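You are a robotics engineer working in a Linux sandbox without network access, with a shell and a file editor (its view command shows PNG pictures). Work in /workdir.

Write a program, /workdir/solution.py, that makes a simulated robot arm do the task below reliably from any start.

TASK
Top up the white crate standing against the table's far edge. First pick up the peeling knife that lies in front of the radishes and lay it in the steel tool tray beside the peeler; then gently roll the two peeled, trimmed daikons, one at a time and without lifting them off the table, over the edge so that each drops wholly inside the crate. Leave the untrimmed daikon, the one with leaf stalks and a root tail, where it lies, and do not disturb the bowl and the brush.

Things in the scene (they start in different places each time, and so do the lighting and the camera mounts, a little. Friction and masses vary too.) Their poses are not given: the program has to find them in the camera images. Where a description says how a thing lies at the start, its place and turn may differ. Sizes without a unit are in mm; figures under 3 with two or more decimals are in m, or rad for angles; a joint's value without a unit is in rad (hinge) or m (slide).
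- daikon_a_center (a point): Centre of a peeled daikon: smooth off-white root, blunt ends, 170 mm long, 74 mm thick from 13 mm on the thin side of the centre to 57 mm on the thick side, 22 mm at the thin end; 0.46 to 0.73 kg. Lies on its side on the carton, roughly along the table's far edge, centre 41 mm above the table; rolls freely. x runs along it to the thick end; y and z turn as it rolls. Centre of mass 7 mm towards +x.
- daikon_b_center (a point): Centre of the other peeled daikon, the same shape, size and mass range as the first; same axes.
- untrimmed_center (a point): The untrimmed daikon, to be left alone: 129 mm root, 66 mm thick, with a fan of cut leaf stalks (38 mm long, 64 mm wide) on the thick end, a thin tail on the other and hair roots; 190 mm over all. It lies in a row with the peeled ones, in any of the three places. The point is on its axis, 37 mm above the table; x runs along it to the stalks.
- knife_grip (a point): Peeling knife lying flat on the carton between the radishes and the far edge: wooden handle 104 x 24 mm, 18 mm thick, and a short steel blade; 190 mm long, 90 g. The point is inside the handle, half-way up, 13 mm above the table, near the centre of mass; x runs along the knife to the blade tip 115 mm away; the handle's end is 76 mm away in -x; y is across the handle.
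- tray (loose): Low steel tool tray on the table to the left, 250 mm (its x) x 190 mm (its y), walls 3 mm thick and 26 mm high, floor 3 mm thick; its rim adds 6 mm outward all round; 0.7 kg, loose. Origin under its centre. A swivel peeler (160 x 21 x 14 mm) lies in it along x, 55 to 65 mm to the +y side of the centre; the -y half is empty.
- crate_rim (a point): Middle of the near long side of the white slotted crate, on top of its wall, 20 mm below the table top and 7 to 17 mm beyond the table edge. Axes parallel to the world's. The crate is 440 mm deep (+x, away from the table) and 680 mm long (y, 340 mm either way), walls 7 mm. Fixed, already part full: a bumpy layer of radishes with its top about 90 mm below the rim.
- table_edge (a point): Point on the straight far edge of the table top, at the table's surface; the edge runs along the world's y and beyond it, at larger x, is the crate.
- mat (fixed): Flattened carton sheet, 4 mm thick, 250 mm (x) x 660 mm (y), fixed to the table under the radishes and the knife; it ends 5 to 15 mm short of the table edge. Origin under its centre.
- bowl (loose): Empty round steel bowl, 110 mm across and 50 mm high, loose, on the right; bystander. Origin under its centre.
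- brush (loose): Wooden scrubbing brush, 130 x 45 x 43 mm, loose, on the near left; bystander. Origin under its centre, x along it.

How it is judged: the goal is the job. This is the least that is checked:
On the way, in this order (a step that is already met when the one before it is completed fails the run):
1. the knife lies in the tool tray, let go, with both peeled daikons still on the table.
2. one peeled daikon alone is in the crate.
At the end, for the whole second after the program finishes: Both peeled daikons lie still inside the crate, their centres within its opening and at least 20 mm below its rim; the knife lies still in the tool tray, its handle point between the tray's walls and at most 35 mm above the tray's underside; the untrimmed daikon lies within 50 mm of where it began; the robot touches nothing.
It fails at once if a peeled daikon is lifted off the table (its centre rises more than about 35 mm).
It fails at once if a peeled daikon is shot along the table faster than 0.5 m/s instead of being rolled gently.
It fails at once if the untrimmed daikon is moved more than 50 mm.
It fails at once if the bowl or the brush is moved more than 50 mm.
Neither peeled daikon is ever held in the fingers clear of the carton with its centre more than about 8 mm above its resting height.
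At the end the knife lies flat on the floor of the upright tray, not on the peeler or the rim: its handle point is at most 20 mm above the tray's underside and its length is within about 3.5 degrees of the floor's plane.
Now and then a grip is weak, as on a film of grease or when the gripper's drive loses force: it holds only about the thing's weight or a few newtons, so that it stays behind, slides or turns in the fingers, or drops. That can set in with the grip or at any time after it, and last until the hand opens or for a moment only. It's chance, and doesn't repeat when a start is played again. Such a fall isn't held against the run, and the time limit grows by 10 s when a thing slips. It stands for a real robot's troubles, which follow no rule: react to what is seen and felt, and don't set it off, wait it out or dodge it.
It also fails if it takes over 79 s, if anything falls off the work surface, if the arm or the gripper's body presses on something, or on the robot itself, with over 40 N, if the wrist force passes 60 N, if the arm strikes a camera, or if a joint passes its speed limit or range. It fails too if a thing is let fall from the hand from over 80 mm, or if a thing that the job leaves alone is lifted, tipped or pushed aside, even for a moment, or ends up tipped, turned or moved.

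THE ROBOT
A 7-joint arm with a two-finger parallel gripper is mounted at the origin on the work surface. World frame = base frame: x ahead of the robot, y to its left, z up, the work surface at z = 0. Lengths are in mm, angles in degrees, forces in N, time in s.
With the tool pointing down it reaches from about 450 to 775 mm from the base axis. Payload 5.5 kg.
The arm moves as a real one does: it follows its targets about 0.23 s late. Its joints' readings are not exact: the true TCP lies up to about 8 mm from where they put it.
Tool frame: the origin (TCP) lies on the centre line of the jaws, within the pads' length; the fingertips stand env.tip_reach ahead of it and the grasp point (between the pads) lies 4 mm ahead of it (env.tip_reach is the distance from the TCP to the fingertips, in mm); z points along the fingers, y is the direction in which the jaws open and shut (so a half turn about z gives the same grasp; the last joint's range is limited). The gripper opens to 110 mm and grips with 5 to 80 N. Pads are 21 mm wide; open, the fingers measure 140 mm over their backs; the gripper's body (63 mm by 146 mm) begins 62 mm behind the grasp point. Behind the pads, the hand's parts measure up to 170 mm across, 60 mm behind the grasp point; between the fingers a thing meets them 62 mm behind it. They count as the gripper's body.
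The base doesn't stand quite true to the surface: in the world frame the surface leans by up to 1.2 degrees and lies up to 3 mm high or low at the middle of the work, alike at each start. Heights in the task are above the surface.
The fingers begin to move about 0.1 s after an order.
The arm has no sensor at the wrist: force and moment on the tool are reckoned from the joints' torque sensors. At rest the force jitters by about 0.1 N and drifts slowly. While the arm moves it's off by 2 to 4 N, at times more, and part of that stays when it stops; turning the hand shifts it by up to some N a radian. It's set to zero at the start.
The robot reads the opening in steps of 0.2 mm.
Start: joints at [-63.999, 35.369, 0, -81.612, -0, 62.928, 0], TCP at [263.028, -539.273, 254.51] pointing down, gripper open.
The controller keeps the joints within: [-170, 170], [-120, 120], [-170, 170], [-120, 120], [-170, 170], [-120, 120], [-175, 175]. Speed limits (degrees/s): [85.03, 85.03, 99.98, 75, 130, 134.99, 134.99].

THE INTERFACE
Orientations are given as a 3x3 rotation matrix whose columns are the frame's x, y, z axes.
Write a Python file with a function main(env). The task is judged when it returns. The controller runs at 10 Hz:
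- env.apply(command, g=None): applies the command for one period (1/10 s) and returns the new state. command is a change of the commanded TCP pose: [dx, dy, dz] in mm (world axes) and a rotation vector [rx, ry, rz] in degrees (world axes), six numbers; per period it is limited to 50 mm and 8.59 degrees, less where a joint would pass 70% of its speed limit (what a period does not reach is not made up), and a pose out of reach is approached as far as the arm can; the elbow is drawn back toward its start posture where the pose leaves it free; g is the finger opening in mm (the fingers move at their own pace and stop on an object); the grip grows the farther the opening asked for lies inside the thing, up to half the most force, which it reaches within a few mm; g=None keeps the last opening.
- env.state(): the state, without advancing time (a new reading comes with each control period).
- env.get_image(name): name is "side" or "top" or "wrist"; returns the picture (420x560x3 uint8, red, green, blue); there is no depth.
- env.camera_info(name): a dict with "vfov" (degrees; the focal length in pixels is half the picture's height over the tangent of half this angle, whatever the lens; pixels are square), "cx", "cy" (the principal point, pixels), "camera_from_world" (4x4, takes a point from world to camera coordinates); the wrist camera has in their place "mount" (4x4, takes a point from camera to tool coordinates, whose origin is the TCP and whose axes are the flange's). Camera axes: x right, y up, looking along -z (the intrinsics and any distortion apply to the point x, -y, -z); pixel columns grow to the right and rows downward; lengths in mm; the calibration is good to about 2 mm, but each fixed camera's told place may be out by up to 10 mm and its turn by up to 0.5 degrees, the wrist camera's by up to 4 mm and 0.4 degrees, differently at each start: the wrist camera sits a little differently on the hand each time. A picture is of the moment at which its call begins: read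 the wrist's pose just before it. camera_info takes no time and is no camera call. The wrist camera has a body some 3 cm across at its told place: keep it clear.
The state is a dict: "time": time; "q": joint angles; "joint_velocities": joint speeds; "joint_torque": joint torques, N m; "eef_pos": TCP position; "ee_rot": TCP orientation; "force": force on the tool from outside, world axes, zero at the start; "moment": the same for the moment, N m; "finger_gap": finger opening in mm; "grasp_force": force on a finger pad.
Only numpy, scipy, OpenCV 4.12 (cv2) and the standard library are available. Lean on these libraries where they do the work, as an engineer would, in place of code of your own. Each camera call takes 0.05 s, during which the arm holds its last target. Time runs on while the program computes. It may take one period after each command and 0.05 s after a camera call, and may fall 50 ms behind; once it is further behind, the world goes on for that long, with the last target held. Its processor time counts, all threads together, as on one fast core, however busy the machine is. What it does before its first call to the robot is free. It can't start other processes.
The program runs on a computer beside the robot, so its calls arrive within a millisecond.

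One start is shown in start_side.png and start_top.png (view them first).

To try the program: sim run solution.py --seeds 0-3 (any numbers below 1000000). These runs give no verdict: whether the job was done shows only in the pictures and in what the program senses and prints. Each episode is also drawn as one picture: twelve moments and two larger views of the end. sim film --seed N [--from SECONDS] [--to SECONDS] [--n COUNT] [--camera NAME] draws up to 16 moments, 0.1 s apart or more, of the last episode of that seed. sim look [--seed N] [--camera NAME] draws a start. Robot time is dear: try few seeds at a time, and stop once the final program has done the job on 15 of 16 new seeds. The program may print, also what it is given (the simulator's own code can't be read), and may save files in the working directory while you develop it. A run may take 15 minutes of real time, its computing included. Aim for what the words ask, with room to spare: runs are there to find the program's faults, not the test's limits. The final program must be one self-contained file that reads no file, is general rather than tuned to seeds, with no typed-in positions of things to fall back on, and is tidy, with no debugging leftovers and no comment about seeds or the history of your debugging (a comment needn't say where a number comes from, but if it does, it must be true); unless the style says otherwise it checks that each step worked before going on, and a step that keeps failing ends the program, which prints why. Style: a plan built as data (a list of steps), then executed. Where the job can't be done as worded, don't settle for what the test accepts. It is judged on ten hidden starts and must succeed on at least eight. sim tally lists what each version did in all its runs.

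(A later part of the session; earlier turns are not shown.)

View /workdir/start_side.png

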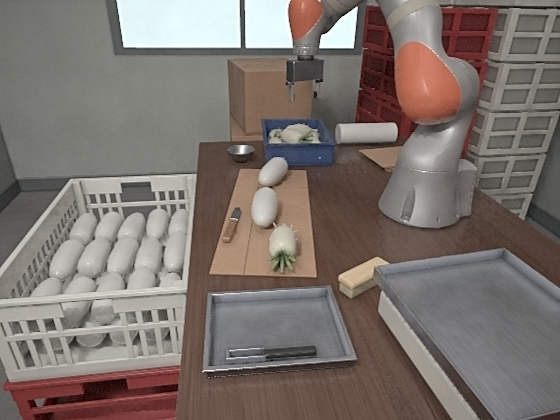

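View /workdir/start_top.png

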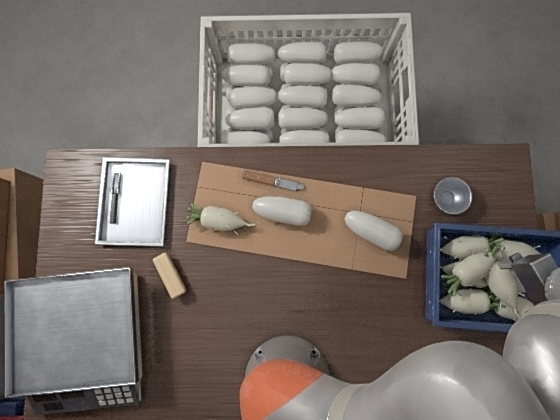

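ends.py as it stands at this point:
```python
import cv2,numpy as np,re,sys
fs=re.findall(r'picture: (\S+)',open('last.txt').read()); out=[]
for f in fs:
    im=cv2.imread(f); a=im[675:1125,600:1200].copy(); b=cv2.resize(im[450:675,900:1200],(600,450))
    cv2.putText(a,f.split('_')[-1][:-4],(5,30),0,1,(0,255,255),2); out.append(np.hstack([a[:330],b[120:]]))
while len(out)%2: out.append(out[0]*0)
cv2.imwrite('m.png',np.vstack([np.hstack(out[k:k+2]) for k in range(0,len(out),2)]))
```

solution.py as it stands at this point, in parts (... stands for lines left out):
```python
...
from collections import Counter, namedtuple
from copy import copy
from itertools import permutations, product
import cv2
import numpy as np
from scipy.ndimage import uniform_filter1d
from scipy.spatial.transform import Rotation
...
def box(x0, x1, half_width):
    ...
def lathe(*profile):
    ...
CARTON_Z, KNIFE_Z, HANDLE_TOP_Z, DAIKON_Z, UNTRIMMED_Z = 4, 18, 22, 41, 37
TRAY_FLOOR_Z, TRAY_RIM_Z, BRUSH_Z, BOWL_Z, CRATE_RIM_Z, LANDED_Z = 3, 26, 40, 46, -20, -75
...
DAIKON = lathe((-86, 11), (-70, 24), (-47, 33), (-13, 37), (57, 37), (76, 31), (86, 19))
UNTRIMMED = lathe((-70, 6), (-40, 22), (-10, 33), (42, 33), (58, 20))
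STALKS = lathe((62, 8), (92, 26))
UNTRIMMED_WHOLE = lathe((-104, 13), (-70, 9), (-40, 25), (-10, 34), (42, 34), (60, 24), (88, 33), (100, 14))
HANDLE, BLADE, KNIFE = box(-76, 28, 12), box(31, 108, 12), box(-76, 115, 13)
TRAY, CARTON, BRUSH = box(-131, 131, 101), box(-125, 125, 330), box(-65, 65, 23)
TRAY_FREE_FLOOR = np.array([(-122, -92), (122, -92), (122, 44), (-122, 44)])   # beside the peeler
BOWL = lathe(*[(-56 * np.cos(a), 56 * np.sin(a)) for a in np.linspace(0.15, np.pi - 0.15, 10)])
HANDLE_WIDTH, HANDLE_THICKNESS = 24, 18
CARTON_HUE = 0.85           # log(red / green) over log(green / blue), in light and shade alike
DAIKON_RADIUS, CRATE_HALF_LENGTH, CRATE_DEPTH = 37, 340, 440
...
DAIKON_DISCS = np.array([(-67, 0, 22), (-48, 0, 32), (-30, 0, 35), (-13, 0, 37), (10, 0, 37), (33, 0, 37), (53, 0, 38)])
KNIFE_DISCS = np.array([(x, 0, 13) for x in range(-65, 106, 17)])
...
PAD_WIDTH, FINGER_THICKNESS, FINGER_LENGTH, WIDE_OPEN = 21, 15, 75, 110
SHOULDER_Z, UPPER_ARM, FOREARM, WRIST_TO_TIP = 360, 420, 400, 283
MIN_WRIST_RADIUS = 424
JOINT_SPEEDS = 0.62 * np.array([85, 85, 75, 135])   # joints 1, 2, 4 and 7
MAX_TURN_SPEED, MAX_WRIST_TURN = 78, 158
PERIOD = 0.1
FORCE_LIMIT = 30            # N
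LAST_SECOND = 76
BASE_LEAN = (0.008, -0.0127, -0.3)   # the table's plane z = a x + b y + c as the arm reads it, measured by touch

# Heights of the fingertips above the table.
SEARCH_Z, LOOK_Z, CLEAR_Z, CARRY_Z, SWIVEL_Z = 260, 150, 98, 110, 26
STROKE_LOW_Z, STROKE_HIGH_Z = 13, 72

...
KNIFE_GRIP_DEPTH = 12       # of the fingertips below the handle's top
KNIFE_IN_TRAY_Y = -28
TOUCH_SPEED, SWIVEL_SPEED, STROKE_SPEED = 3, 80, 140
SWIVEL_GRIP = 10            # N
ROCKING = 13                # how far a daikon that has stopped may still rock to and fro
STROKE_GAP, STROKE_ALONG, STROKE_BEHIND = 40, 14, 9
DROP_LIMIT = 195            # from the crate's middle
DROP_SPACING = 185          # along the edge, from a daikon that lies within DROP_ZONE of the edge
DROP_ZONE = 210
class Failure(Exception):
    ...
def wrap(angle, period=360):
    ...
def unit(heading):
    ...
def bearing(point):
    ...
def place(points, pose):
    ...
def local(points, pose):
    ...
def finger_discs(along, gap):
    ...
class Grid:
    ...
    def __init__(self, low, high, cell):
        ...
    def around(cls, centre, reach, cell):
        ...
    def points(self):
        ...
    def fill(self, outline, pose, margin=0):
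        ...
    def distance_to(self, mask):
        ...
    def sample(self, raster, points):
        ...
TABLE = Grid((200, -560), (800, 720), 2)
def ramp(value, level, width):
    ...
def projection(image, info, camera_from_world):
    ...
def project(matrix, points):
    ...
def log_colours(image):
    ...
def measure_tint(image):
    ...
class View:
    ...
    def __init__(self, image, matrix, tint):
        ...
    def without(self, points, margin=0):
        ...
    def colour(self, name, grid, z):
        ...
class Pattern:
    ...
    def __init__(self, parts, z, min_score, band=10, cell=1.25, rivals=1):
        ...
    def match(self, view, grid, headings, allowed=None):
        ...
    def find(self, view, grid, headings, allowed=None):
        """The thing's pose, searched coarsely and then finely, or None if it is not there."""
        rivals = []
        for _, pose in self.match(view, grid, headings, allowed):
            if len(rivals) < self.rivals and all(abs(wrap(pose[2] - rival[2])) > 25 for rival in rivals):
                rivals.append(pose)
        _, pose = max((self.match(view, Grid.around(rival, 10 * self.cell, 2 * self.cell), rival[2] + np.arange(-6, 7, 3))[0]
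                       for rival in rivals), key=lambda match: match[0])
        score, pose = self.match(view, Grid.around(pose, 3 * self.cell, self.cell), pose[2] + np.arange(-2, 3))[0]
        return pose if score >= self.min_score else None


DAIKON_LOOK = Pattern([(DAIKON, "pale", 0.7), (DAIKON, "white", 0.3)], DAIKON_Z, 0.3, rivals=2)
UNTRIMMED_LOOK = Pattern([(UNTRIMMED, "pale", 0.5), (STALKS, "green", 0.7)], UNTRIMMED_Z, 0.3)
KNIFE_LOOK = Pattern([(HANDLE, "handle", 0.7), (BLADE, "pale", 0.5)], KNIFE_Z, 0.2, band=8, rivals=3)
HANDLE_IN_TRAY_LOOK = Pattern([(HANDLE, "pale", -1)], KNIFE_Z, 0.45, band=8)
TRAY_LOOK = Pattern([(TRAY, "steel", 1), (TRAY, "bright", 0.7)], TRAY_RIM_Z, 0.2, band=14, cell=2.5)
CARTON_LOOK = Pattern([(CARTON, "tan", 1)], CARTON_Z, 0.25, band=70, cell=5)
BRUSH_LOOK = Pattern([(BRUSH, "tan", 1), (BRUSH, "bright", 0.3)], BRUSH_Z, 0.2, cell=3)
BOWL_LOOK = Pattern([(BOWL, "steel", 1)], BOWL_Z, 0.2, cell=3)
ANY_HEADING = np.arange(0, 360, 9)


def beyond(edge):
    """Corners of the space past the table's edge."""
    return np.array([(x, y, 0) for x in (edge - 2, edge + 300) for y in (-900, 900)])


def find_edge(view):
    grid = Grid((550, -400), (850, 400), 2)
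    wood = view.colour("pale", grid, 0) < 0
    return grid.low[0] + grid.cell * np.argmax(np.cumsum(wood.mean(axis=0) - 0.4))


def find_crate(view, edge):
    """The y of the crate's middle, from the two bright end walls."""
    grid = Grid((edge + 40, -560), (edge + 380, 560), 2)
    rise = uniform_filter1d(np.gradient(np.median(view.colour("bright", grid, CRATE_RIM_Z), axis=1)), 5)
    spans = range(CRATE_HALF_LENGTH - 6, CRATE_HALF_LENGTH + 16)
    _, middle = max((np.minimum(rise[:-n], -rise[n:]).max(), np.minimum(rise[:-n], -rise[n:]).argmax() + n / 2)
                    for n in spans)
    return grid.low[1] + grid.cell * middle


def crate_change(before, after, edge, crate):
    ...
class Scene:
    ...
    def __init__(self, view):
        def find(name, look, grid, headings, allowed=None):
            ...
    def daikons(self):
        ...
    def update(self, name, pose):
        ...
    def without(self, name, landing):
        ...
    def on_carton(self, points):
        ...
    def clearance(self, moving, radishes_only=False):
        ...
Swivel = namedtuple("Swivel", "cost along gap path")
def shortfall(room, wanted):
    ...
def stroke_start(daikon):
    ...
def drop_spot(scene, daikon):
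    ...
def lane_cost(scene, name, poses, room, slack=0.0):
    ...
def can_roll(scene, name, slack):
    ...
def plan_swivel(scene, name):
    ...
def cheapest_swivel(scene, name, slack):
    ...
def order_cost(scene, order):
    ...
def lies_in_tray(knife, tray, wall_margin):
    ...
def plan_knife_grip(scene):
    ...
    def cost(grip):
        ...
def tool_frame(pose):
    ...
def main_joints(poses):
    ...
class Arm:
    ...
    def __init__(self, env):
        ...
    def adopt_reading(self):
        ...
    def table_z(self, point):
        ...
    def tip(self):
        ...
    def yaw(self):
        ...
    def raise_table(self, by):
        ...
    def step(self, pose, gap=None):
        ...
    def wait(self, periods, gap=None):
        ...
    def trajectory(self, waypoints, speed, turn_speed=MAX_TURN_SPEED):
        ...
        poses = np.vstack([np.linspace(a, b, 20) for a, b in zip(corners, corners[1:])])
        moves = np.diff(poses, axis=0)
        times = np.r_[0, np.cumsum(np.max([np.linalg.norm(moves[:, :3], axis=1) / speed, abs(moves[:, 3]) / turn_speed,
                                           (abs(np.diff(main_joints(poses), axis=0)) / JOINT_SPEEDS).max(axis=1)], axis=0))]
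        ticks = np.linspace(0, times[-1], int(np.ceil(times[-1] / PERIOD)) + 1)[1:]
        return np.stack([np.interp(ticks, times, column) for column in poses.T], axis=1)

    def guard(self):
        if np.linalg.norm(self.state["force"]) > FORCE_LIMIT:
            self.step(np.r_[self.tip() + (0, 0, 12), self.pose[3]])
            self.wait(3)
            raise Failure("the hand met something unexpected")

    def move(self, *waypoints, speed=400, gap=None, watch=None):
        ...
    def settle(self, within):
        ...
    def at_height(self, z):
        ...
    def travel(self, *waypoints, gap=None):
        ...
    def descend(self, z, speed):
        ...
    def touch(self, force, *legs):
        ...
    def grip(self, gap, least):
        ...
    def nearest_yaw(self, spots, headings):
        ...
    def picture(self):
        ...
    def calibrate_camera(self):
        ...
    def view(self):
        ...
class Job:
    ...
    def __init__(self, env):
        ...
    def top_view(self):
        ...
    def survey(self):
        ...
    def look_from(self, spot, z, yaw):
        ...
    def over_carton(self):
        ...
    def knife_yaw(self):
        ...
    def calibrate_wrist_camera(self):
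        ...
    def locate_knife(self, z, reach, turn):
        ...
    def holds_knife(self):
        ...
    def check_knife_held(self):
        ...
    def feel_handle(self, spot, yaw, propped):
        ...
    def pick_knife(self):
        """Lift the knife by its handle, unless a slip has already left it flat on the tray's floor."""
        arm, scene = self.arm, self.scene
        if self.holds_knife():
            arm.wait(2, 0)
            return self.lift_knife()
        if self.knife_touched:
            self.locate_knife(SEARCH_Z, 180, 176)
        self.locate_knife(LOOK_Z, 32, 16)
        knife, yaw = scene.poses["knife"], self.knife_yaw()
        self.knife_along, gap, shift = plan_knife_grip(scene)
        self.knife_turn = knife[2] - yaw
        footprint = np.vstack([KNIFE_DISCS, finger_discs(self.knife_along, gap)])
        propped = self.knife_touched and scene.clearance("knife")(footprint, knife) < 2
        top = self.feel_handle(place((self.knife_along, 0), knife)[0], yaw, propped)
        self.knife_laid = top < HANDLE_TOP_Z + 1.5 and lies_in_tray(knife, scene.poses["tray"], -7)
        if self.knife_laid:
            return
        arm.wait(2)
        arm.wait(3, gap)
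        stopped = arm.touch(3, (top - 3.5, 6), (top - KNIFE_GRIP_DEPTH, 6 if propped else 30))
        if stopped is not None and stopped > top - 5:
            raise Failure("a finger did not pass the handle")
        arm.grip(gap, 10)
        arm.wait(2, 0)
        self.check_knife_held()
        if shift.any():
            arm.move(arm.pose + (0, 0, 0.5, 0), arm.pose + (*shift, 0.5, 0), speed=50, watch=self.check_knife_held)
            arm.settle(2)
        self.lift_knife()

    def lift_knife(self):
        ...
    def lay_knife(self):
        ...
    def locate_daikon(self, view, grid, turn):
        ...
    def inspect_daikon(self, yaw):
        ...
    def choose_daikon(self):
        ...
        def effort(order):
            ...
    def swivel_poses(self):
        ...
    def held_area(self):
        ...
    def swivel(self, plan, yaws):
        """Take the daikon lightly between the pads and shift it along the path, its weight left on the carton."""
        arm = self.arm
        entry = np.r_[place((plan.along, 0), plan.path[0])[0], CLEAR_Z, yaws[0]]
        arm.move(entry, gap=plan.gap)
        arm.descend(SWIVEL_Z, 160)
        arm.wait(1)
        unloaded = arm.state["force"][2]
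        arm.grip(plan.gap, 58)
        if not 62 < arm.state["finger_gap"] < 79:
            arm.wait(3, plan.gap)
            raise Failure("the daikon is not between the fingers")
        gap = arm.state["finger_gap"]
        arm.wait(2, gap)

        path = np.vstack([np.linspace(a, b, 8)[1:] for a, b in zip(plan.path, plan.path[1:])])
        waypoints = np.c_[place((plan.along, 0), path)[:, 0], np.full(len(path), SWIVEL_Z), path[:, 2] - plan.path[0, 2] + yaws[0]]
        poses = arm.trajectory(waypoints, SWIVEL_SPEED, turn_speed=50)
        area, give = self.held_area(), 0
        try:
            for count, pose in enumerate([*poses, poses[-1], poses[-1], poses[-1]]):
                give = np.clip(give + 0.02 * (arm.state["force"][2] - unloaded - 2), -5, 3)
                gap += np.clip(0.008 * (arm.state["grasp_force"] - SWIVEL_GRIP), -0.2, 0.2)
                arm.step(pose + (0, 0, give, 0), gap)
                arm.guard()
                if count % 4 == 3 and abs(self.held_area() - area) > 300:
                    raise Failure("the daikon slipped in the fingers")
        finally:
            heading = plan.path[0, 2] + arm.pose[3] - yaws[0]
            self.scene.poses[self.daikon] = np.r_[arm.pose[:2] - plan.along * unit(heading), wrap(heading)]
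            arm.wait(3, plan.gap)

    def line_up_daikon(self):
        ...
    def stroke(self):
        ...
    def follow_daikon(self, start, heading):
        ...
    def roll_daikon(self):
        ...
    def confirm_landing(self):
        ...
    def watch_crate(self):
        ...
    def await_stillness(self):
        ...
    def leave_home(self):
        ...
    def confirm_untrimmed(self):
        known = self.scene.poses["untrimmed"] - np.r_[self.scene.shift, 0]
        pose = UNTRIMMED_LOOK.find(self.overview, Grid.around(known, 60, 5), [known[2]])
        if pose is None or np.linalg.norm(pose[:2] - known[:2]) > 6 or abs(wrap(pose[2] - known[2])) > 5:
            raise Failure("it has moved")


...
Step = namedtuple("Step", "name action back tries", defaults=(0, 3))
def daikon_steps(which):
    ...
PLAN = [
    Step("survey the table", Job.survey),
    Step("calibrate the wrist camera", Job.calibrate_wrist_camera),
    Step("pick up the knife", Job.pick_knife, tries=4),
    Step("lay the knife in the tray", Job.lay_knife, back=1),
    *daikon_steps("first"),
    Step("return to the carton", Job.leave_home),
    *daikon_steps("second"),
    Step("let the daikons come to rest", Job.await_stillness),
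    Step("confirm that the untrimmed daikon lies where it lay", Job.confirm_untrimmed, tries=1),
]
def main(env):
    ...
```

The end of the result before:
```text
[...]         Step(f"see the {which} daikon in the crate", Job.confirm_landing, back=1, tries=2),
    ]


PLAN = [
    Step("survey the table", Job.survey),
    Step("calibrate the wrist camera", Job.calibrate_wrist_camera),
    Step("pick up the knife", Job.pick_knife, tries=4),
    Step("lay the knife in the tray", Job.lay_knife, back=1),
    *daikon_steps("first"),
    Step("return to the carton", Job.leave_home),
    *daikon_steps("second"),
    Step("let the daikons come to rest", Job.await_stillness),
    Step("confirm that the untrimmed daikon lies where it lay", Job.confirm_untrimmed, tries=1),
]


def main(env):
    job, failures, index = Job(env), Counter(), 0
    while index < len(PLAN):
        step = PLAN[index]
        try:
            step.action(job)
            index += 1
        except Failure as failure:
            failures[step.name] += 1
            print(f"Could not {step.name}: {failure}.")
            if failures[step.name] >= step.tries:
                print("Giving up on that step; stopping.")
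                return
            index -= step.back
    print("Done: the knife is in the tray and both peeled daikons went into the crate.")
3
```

```bash
cd /workdir; python3 - <<'E'
exec(open('ed.py').read())
rep("    def guard(self):\n","    def guard(self, rise=12):\n        \"\"\"Stop and back off upward if the hand presses hard on something.\"\"\"\n")
rep("self.tip() + (0, 0, 12)","self.tip() + (0, 0, rise)")
rep("                arm.guard()\n                if count","                arm.guard(rise=1)\n                if count")
rep("> 6 or abs(wrap(pose[2] - known[2])) > 5:","> 8 or abs(wrap(pose[2] - known[2])) > 7:")
rep('''        _, pose = max((self.match(view, Grid.around(rival, 10 * self.cell, 2 * self.cell), rival[2] + np.arange(-6, 7, 3))[0]
                       for rival in rivals), key=lambda match: match[0])
''','''        closer = [self.match(view, Grid.around(rival, 10 * self.cell, 2 * self.cell), rival[2] + np.arange(-6, 7, 3))[0]
                  for rival in rivals]
        _, pose = max(closer, key=lambda match: match[0])
''')
rep('''        waypoints = np.c_[place((plan.along, 0), path)[:, 0], np.full(len(path), SWIVEL_Z), path[:, 2] - plan.path[0, 2] + yaws[0]]
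''','''        turn = yaws[0] - plan.path[0, 2]
        waypoints = np.c_[place((plan.along, 0), path)[:, 0], np.full(len(path), SWIVEL_Z), path[:, 2] + turn]
''')
rep("heading = plan.path[0, 2] + arm.pose[3] - yaws[0]","heading = arm.pose[3] - turn")
rep("        area, give = self.held_area(), 0\n","        area, give = self.held_area(), 0   # `give` trims the height to keep the daikon pressing lightly on the carton\n")
rep("            return self.lift_knife()\n","            self.lift_knife()\n            return\n")
rep('''    _, middle = max((np.minimum(rise[:-n], -rise[n:]).max(), np.minimum(rise[:-n], -rise[n:]).argmax() + n / 2)
                    for n in spans)
''','''    fits = {span: np.minimum(rise[:-span], -rise[span:]) for span in spans}
    _, middle = max((fit.max(), fit.argmax() + span / 2) for span, fit in fits.items())
''')
rep("spans = range(CRATE_HALF_LENGTH - 6, CRATE_HALF_LENGTH + 16)","spans = np.arange(2 * CRATE_HALF_LENGTH - 12, 2 * CRATE_HALF_LENGTH + 32, grid.cell) // grid.cell")
rep("LAST_SECOND = 76","LAST_SECOND = 76            # waiting ends here, short of the time limit")
rep('''def find_edge(view):
''','''def find_edge(view):
    """The x at which the brown of the table ends."""
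''')
save()
E
python3 t2.py 7 9; sed -n 322,702p solution.py
```

```bash
cd /workdir; sim run solution.py --seeds 1000-1005 | tee last.txt; python3 ends.py
```

View /workdir/m.png

```text
7 1.13s edge 684.0 crate -44.0 knife 0 46 [0. 0.] | direct drop -42 | c237 s28 g96 d[30. 75.] r76 0.10s drop 154 [0.68, 0.8, 0.84, 0.84, 0.67, 0.95, 0.59, 0.77]
8 1.11s edge 686.0 crate -47.0 knife 0 46 [0. 0.] | c165 s14 g96 d[ 0. 21.] r71 0.16s drop 192 | c19 s14 g96 d[0. 0.] r-7 0.15s drop 6 [0.66, 0.77, 0.88, 0.87, 0.59, 0.89, 0.52, 0.83]
        for name, look, outline in (("untrimmed", UNTRIMMED_LOOK, UNTRIMMED), ("daikon a", DAIKON_LOOK, DAIKON),
                                    ("daikon b", DAIKON_LOOK, DAIKON), ("knife", KNIFE_LOOK, HANDLE)):
            self.poses[name] = find(name, look, grid, ANY_HEADING, free)
            free &= ~grid.fill(outline, self.poses[name], 8)

        left = Grid((150, carton[1] + 100), (self.edge, 750), 9)
        right = Grid((300, -700), (self.edge, carton[1] - 300), 9)
        self.poses["tray"] = find("tray", TRAY_LOOK, left, np.arange(-48, 49, 8), left.points()[..., 0] > 350)
        brush = find("brush", BRUSH_LOOK, left, np.arange(0, 180, 15), ~left.fill(CARTON, carton, 22))
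        bowl = find("bowl", BOWL_LOOK, right, [0])
        self.untrimmed = TABLE.fill(UNTRIMMED_WHOLE, self.poses["untrimmed"])
        self.clutter = ((TABLE.fill(TRAY, self.poses["tray"]) & ~TABLE.fill(TRAY_FREE_FLOOR, self.poses["tray"]))
                        | TABLE.fill(BRUSH, brush, 4) | TABLE.fill(BOWL, bowl, 4)
                        | (~self.carton & (view.colour("blue", TABLE, DAIKON_Z) > 0.5)))
        self.unvisited = set(self.poses)

    def daikons(self):
        return [name for name in self.poses if name.startswith("daikon")]

    def update(self, name, pose):
        """Record a close look. The first one at an unmoved thing also corrects all the rest."""
        error = pose[:2] - self.poses[name][:2]
        first_look = name in self.unvisited
        self.unvisited.discard(name)
        if first_look and (name == "knife" or np.linalg.norm(error) < 9):
            self.shift += error
            self.edge += error[0]
            self.crate += error[1]
            for other in self.unvisited:
                self.poses[other][:2] += error
        self.poses[name] = pose

    def without(self, name, landing):
        """The scene after a daikon has landed here, measured from the edge and from the crate's middle."""
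        after = copy(self)
        after.poses = {other: pose for other, pose in self.poses.items() if other != name}
        after.drops = self.drops + [landing[1]] * int(landing[0] < DROP_ZONE)
        return after

    def on_carton(self, points):
        return TABLE.sample(self.carton, points - self.shift)

    def clearance(self, moving, radishes_only=False):
        """A function giving the room between discs at some poses and everything but the moving thing."""
        blocked = self.untrimmed.copy() if radishes_only else self.untrimmed | self.clutter
        for name in self.daikons():
            if name != moving:
                blocked |= TABLE.fill(DAIKON, self.poses[name] - np.r_[self.shift, 0])
        distance = TABLE.distance_to(blocked) - TABLE.distance_to(~blocked)
        return lambda discs, poses: (TABLE.sample(distance, place(discs, poses) - self.shift) - discs[:, 2]).min(axis=-1)


# ---------------------------------------------------------------- planning

Swivel = namedtuple("Swivel", "cost along gap path")


def shortfall(room, wanted):
    return np.maximum(wanted - room, 0)


def stroke_start(daikon):
    """The hand's pose behind a daikon, facing the way it will roll."""
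    heading = wrap(daikon[..., 2] + 90, 180)
    behind = DAIKON_RADIUS + PAD_WIDTH / 2 + STROKE_BEHIND
    spot = daikon[..., :2] + STROKE_ALONG * unit(daikon[..., 2]) - behind * unit(heading)
    return np.concatenate([spot, heading[..., None]], axis=-1)


def drop_spot(scene, daikon):
    """Where a daikon rolling straight on crosses the edge, measured from the crate's middle."""
    heading = wrap(daikon[..., 2] + 90, 180)
    return daikon[..., 1] + (scene.edge + 20 - daikon[..., 0]) * np.tan(np.radians(heading)) - scene.crate


def lane_cost(scene, name, poses, room, slack=0.0):
    """How poor a start each pose is for rolling into the crate; infinite if it will not do.

    Slack, from 0 to 1, gives up part of the margins kept for a daikon that veers.
    """
    hand, drop = stroke_start(poses), drop_spot(scene, poses)
    travel = np.c_[scene.edge - poses[:, 0], drop + scene.crate - poses[:, 1], np.zeros(len(poses))]
    share = np.linspace(0, 1, 9)
    lane = room(DAIKON_DISCS, poses[:, None] + share[:, None] * travel[:, None])
    fingers = room(finger_discs(0, STROKE_GAP), hand)
    usable = ((lane >= (1 - 0.6 * slack) * np.minimum(8 + 40 * share, 22)).all(axis=1) & (fingers > 6)
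              & (abs(hand[:, 2]) <= 14 + 16 * slack) & (abs(drop) <= DROP_LIMIT + 28 * slack)
              & (np.linalg.norm(hand[:, :2], axis=1) > 400 - 10 * slack))
    cost = 3 * abs(hand[:, 2]) + 2 * shortfall(lane.min(axis=1), 30) + shortfall(-abs(drop), 40 - DROP_LIMIT)
    for earlier in scene.drops:
        usable &= abs(drop - earlier) >= scene.spacing - 30 * slack
    for other in set(scene.daikons()) - {name}:
        side = np.sign(scene.poses[other][1] - scene.poses[name][1])
        left_over = side * drop + scene.spacing
        usable &= left_over <= DROP_LIMIT - 8 + 40 * slack
        cost += shortfall(side * (scene.poses[other][1] - scene.crate), left_over)
    return np.where(usable, cost, np.inf)


def can_roll(scene, name, slack):
    return np.isfinite(lane_cost(scene, name, scene.poses[name][None], scene.clearance(name), slack)[0])


def plan_swivel(scene, name):
    """A way to bring the daikon to the start of a lane, with the full margins if there is one; else None."""
    return cheapest_swivel(scene, name, 0) or cheapest_swivel(scene, name, 0.6)


def cheapest_swivel(scene, name, slack):
    """The cheapest grip and path (a straight shift, then a turning one) to the start of a lane, or None."""
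    start, room = scene.poses[name], scene.clearance(name)
    goals = np.array(list(product(start[0] + np.arange(-30, 196, 15), start[1] + np.arange(-240, 241, 15),
                                  np.add.outer((-90, 90), (-12, -6, 0, 6, 12)).ravel())))
    goals[:, 2] = start[2] + wrap(goals[:, 2] - start[2])
    goals = goals[(goals[:, 0] < max(scene.edge - 70, start[0] + 1)) & (abs(goals[:, 2] - start[2]) < 135)]
    ground = scene.on_carton(start[:2])
    level = (scene.on_carton(place([(-13, 0), (45, 0)], goals)) == ground).all(axis=-1)
    goal_cost = lane_cost(scene, name, goals, room, slack) + abs(goals[:, 2] - start[2]) + 150 * ~level
    rough = goal_cost + np.linalg.norm(goals[:, :2] - start[:2], axis=1)
    best = np.argsort(rough)[:min(np.isfinite(rough).sum(), 480):3]
    if not len(best):
        return None
    goals, goal_cost = goals[best], goal_cost[best]

    vias = np.tile(start, (37, 1))
    vias[1:, :2] += [length * unit(way) for length in (30, 70, 120) for way in start[2] + np.arange(0, 360, 30)]
    first = start + np.linspace(0, 1, 7)[:, None] * (vias - start)[:, None]
    second = vias[:, None, None] + np.linspace(0, 1, 13)[1:, None] * (goals - vias[:, None])[:, :, None]
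    paths = np.concatenate([np.broadcast_to(first[:, None], second.shape[:2] + first.shape[1:]), second], axis=2)
    moves = np.diff(paths, axis=2)
    strides = np.linalg.norm(moves[..., :2], axis=-1)
    body = room(DAIKON_DISCS, paths[:, :, 1:])
    cost = goal_cost + strides.sum(axis=-1) + ((strides + abs(moves[..., 2])) * shortfall(body, 18) ** 2).sum(axis=-1) / 40
    cost += 3 * (strides * (scene.on_carton(paths[:, :, 1:, :2]) != ground)).sum(axis=-1)
    cost[body.min(axis=-1) < min(room(DAIKON_DISCS, start) - 1.5, 7)] = np.inf
    cost[paths[..., 0].max(axis=-1) > max(scene.edge - 65, start[0] + 1)] = np.inf
    order = np.argsort(cost, axis=None)[:40]
    paths, cost = paths.reshape(-1, *paths.shape[2:])[order], cost.ravel()[order]

    options = []
    for along, gap in product(range(-35, 51, 7), (83, 88, 96)):
        entry = min(room(finger_discs(along, gap), start), (gap - 2 * DAIKON_RADIUS) / 2)
        if entry >= 2:
            ending = room(finger_discs(along, gap), paths[:, -1])
            fingers = np.minimum(room(finger_discs(along, 2 * DAIKON_RADIUS), paths).min(axis=-1), ending)
            total = (cost + abs(along - 14) + 4 * shortfall(along, -10) + 3 * shortfall(entry, 10) ** 2
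                     + shortfall(fingers, 12) ** 2 + np.where(fingers < 2, np.inf, 0)
                     + 2 * shortfall(np.linalg.norm(place((along, 0), start)), MIN_WRIST_RADIUS))
            options.append(Swivel(total.min(), along, gap, paths[total.argmin()][[0, 6, -1]]))
    return min((option for option in options if np.isfinite(option.cost)), key=lambda option: option.cost, default=None)


def order_cost(scene, order):
    """The cost of bringing the daikons to their lanes in this order."""
    total = 0
    for name in order:
        pose = scene.poses[name]
        if not can_roll(scene, name, 0.2):
            swivel = plan_swivel(scene, name)
            if swivel is None:
                return total + 1e4 * len(scene.daikons())
            pose, total = swivel.path[-1], total + swivel.cost + 100
        scene = scene.without(name, (0, drop_spot(scene, pose)))
    return total


def lies_in_tray(knife, tray, wall_margin):
    """Whether all of the knife is over the tray's free floor: short of the peeler, and this far inside the walls."""
    along, across = local(place(KNIFE, knife), tray).T
    (_, wall), (end, peeler) = TRAY_FREE_FLOOR.min(axis=0), TRAY_FREE_FLOOR.max(axis=0)
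    return abs(along).max() < end - wall_margin and wall + wall_margin < across.min() and across.max() < peeler - 3


def plan_knife_grip(scene):
    """Where along the handle to grip, the opening to go in with, and a shift out from under any radish."""
    knife, room = scene.poses["knife"], scene.clearance("knife")

    def cost(grip):
        entry = min(room(finger_discs(*grip), knife), (grip[1] - HANDLE_WIDTH) / 2)
        return abs(grip[0]) + 2 * shortfall(entry, 10) ** 2

    along, gap = min(product(range(-44, 17, 4), (32, 36, 40, 46)), key=cost)
    if scene.clearance("knife", radishes_only=True)(KNIFE_DISCS, knife) >= 4:
        return along, gap, np.zeros(2)
    shifts = np.array([length * unit(way) for length in range(0, 81, 10) for way in range(0, 360, 30)])
    paths = np.linspace(knife, np.c_[place(shifts, knife), np.full(len(shifts), knife[2])], 9, axis=1)
    rooms = room(np.vstack([KNIFE_DISCS, finger_discs(along, HANDLE_WIDTH)]), paths)
    costs = (abs(shifts) @ (1, 2) + 15 * shortfall(rooms[:, -1], 4) + 15 * shortfall(rooms.min(axis=1), min(rooms[0, 0], 0))
             + 200 * (paths[:, -1, 0] > max(knife[0] + 1, scene.edge - 40)))
    return along, gap, paths[costs.argmin(), -1, :2] - knife[:2]


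# ---------------------------------------------------------------- the robot

def tool_frame(pose):
    """Orientation for a hand pose (x, y, z, yaw): straight down, but leaning where the wrist cannot come so near."""
    lean = np.arcsin(shortfall(np.hypot(*pose[:2]), MIN_WRIST_RADIUS) / WRIST_TO_TIP)
    return (Rotation.from_rotvec(lean * np.r_[unit(bearing(pose) + 90), 0])
            * Rotation.from_euler("yz", (180, pose[3]), degrees=True))


def main_joints(poses):
    """Joints 1, 2, 4 and 7 for hand poses, near enough to pace a move by."""
    radius = np.maximum(np.hypot(poses[:, 0], poses[:, 1]), MIN_WRIST_RADIUS)
    height = poses[:, 2] + WRIST_TO_TIP - SHOULDER_Z
    elbow = np.arccos(np.clip((radius ** 2 + height ** 2 - UPPER_ARM ** 2 - FOREARM ** 2) / (2 * UPPER_ARM * FOREARM), -1, 1))
    shoulder = np.arctan2(radius, height) - np.arctan2(FOREARM * np.sin(elbow), UPPER_ARM + FOREARM * np.cos(elbow))
    return np.c_[bearing(poses), np.degrees(shoulder), np.degrees(elbow), bearing(poses) - poses[:, 3]]


class Arm:
    """Moves the fingertips through poses (x, y, height above the table, yaw) and takes wrist pictures.

    At yaw 0 the jaws open along y and the wrist camera is on the far side of the hand.
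    """

    def __init__(self, env):
        self.env, self.state = env, env.state()
        self.info = env.camera_info("wrist")
        self.mount = np.array(self.info["mount"])
        self.tint = 0.0
        self.table = np.array(BASE_LEAN)
        self.adopt_reading()
        self.pose = np.r_[self.tip(), self.yaw()]

    def adopt_reading(self):
        self.target, self.frame = np.array(self.state["eef_pos"]), Rotation.from_matrix(self.state["ee_rot"])

    def table_z(self, point):
        return self.table @ (point[0], point[1], 1)

    def tip(self):
        tip = self.state["eef_pos"] + self.env.tip_reach * self.state["ee_rot"][:, 2]
        return tip - (0, 0, self.table_z(tip))

    def yaw(self):
        return bearing(-self.state["ee_rot"][:, 0])

    def raise_table(self, by):
        self.table[2] += by
        self.pose[2] -= by

    def step(self, pose, gap=None):
        frame = tool_frame(pose)
        target = pose[:3] + (0, 0, self.table_z(pose)) - frame.apply((0, 0, self.env.tip_reach))
        self.state = self.env.apply(np.r_[target - self.target, (frame * self.frame.inv()).as_rotvec(degrees=True)], gap)
        self.pose, self.target, self.frame = np.array(pose, float), target, frame

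    def wait(self, periods, gap=None):
        for _ in range(periods):
            self.step(self.pose, gap)

    def trajectory(self, waypoints, speed, turn_speed=MAX_TURN_SPEED):
        """One pose per period along straight legs, as fast as the speed and the joints allow."""
        corners = np.vstack([self.pose, waypoints])
        poses = np.vstack([np.linspace(a, b, 20) for a, b in zip(corners, corners[1:])])
        moves = np.diff(poses, axis=0)
        times = np.r_[0, np.cumsum(np.max([np.linalg.norm(moves[:, :3], axis=1) / speed, abs(moves[:, 3]) / turn_speed,
                                           (abs(np.diff(main_joints(poses), axis=0)) / JOINT_SPEEDS).max(axis=1)], axis=0))]
        ticks = np.linspace(0, times[-1], int(np.ceil(times[-1] / PERIOD)) + 1)[1:]
        return np.stack([np.interp(ticks, times, column) for column in poses.T], axis=1)

    def guard(self, rise=12):
        """Stop and back off upward if the hand presses hard on something."""
        if np.linalg.norm(self.state["force"]) > FORCE_LIMIT:
            self.step(np.r_[self.tip() + (0, 0, rise), self.pose[3]])
            self.wait(3)
            raise Failure("the hand met something unexpected")

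    def move(self, *waypoints, speed=400, gap=None, watch=None):
        for pose in self.trajectory(waypoints, speed):
            self.step(pose, gap)
            self.guard()
            if watch:
                watch()

    def settle(self, within):
        """Wait for the arm to catch up, and make up any motion that the controller cut short."""
        for _ in range(20):
            behind = np.linalg.norm(self.state["eef_pos"] - self.target)
            resting = abs(self.state["joint_velocities"]).max() < 0.4
            if behind < within or (resting and behind < 1.2):
                return
            if resting and behind > 1.2 and np.linalg.norm(self.state["force"]) < 8:
                self.adopt_reading()
            self.wait(1)
            self.guard()
        raise Failure("the arm does not reach its pose")

    def at_height(self, z):
        return np.r_[self.pose[:2], z, self.pose[3]]

    def travel(self, *waypoints, gap=None):
        """Rise clear of the radishes, then go through the waypoints."""
        if self.pose[2] < CLEAR_Z:
            self.move(self.at_height(CLEAR_Z + 20), speed=250)
            self.settle(30)
        self.move(*waypoints, gap=gap)

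    def descend(self, z, speed):
        self.settle(2)
        self.move(self.at_height(z), speed=speed)
        self.settle(1.5)

    def touch(self, force, *legs):
        """Creep down along legs (lowest height, speed) until something is pressed on; the height then, or None."""
        self.settle(0.5)
        unloaded = self.state["force"][2]
        for lowest, speed in legs:
            for pose in self.trajectory([self.at_height(lowest)], speed):
                self.step(pose)
                if self.state["force"][2] - unloaded > force:
                    height = self.tip()[2]
                    self.step(self.at_height(height + 3))
                    return height
        return None

    def grip(self, gap, least):
        """Close slowly from this opening until the pads press on something, or down to the least opening."""
        while self.state["grasp_force"] < 20 and gap > least:
            gap -= 4
            self.wait(1, gap)
        self.wait(1)

    def nearest_yaw(self, spots, headings):
        """Yaws for gripping across things at these spots, the same way round throughout, with the least turning."""
        options = [headings + half_turn for half_turn in range(-540, 541, 180)]
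        options = [yaws for yaws in options if (abs(yaws - bearing(spots)) < MAX_WRIST_TURN).all()]
        if not options:
            raise Failure("the wrist cannot turn far enough")
        return min(options, key=lambda yaws: abs(yaws[0] - self.pose[3]) + abs(yaws[-1]))

    def picture(self):
        """The wrist camera's picture, with the matrix that projects tool coordinates into it."""
        self.state = self.env.state()
        image = self.env.get_image("wrist")
        return image, projection(image, self.info, np.linalg.inv(self.mount))

    def calibrate_camera(self):
        """Over the carton, measure the camera's tint, and its place from where the dark stripe of the shut pads ends."""
        image, matrix = self.picture()
        self.tint = measure_tint(image)
        corner = np.array([-PAD_WIDTH / 2, 0, self.env.tip_reach])
        column, row = expected = project(matrix, [corner])[0]
        column, row, reach = int(column), int(row), 18
        grey = np.log(image.mean(axis=2) + 4)
        found_column = column - reach + uniform_filter1d(grey[row + reach:row + 2 * reach].mean(axis=0), 17)[column - reach:column + reach].argmin()
        fall = np.diff(grey[row - reach:row + reach, found_column - 5:found_column + 6].mean(axis=1))
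        found = np.array([found_column, row - reach + uniform_filter1d(fall, 2).argmin()])
        mm_per_pixel = (matrix @ np.r_[corner, 1])[2] / np.linalg.norm(np.cross(matrix[0, :3], matrix[2, :3]))
        self.mount[:3, 3] -= self.mount[:3, :2] @ ((found - expected) * (1, -1) * mm_per_pixel)

    def view(self):
        """A wrist picture in table coordinates, with the hand's own parts marked as unseen."""
        image, matrix = self.picture()
        view = View(image, matrix, self.tint)
        inner = self.state["finger_gap"] / 2
        for side in (-1, 1):
            finger = product((-PAD_WIDTH / 2, PAD_WIDTH / 2), (side * inner, side * (inner + FINGER_THICKNESS)),
                             (self.env.tip_reach - FINGER_LENGTH, self.env.tip_reach))
            view = view.without(np.array(list(finger)), margin=6)
        view.seen[int(0.81 * len(image)):] = 0
        tool, table = np.eye(4), np.eye(4)
        tool[:3, :3], tool[:3, 3] = self.state["ee_rot"], self.state["eef_pos"]
        table[2, [0, 1, 3]] = self.table
        view.matrix = matrix @ np.linalg.inv(tool) @ table
        return view


# ---------------------------------------------------------------- the steps

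class Job:
    """The steps of the plan. Each checks its own result and raises Failure if it is wrong."""

    def __init__(self, env):
        self.env, self.arm = env, Arm(env)
        self.home = self.arm.pose.copy()
        self.scene = self.overview = self.daikon = None
        self.knife_touched = self.knife_laid = False
        self.knife_along = self.knife_turn = 0   # where the handle is gripped; its heading less the hand's yaw
```

```text
seed 1000: ran (52.95 s, 2.15 s of it while the program computed)
  peaks (forces smoothed over 0.04 s; joint_speed as a share of its limit): {'wrist_N': 12.3, 'joint_speed': 0.58}
  printed:
    Done: the knife is in the tray and both peeled daikons went into the crate.
seed 1001: ran (58.59 s, 1.84 s of it while the program computed)
  peaks (forces smoothed over 0.04 s; joint_speed as a share of its limit): {'wrist_N': 11.21, 'joint_speed': 0.59}
  printed:
    Done: the knife is in the tray and both peeled daikons went into the crate.
seed 1002: ran (59.19 s, 2.39 s of it while the program computed)
  peaks (forces smoothed over 0.04 s; joint_speed as a share of its limit): {'wrist_N': 12.62, 'joint_speed': 0.58}
  printed:
    Done: the knife is in the tray and both peeled daikons went into the crate.
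seed 1003: ran (5.59 s, 1.09 s of it while the program computed)
  peaks (forces smoothed over 0.04 s; joint_speed as a share of its limit): {'wrist_N': 4.1, 'joint_speed': 0.53}
  printed:
    Could not pick up the knife: the knife is not in sight.
    Could not pick up the knife: the knife is not in sight.
    Could not pick up the knife: the knife is not in sight.
    Could not pick up the knife: the knife is not in sight.
    Giving up on that step; stopping.
seed 1004: ran (54.88 s, 1.52 s of it while the program computed)
  peaks (forces smoothed over 0.04 s; joint_speed as a share of its limit): {'wrist_N': 17.99, 'joint_speed': 0.59}
  printed:
    Done: the knife is in the tray and both peeled daikons went into the crate.
seed 1005: ran (36.45 s, 1.7 s of it while the program computed)
  peaks (forces smoothed over 0.04 s; joint_speed as a share of its limit): {'wrist_N': 10.35, 'joint_speed': 0.56}
  printed:
    Could not line up the second daikon: the daikon is not where it was.
    Could not line up the second daikon: the daikon is not where it was.
    Could not line up the second daikon: the daikon is not where it was.
    Could not line up the second daikon: the daikon is not where it was.
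    Giving up on that step; stopping.
seed 1000 drawn, picture: /workdir/pics/film_31_1000.png
seed 1001 drawn, picture: /workdir/pics/film_31_1001.png
seed 1002 drawn, picture: /workdir/pics/film_31_1002.png
seed 1003 drawn, picture: /workdir/pics/film_31_1003.png
seed 1004 drawn, picture: /workdir/pics/film_31_1004.png
seed 1005 drawn, picture: /workdir/pics/film_31_1005.png
6 run
```

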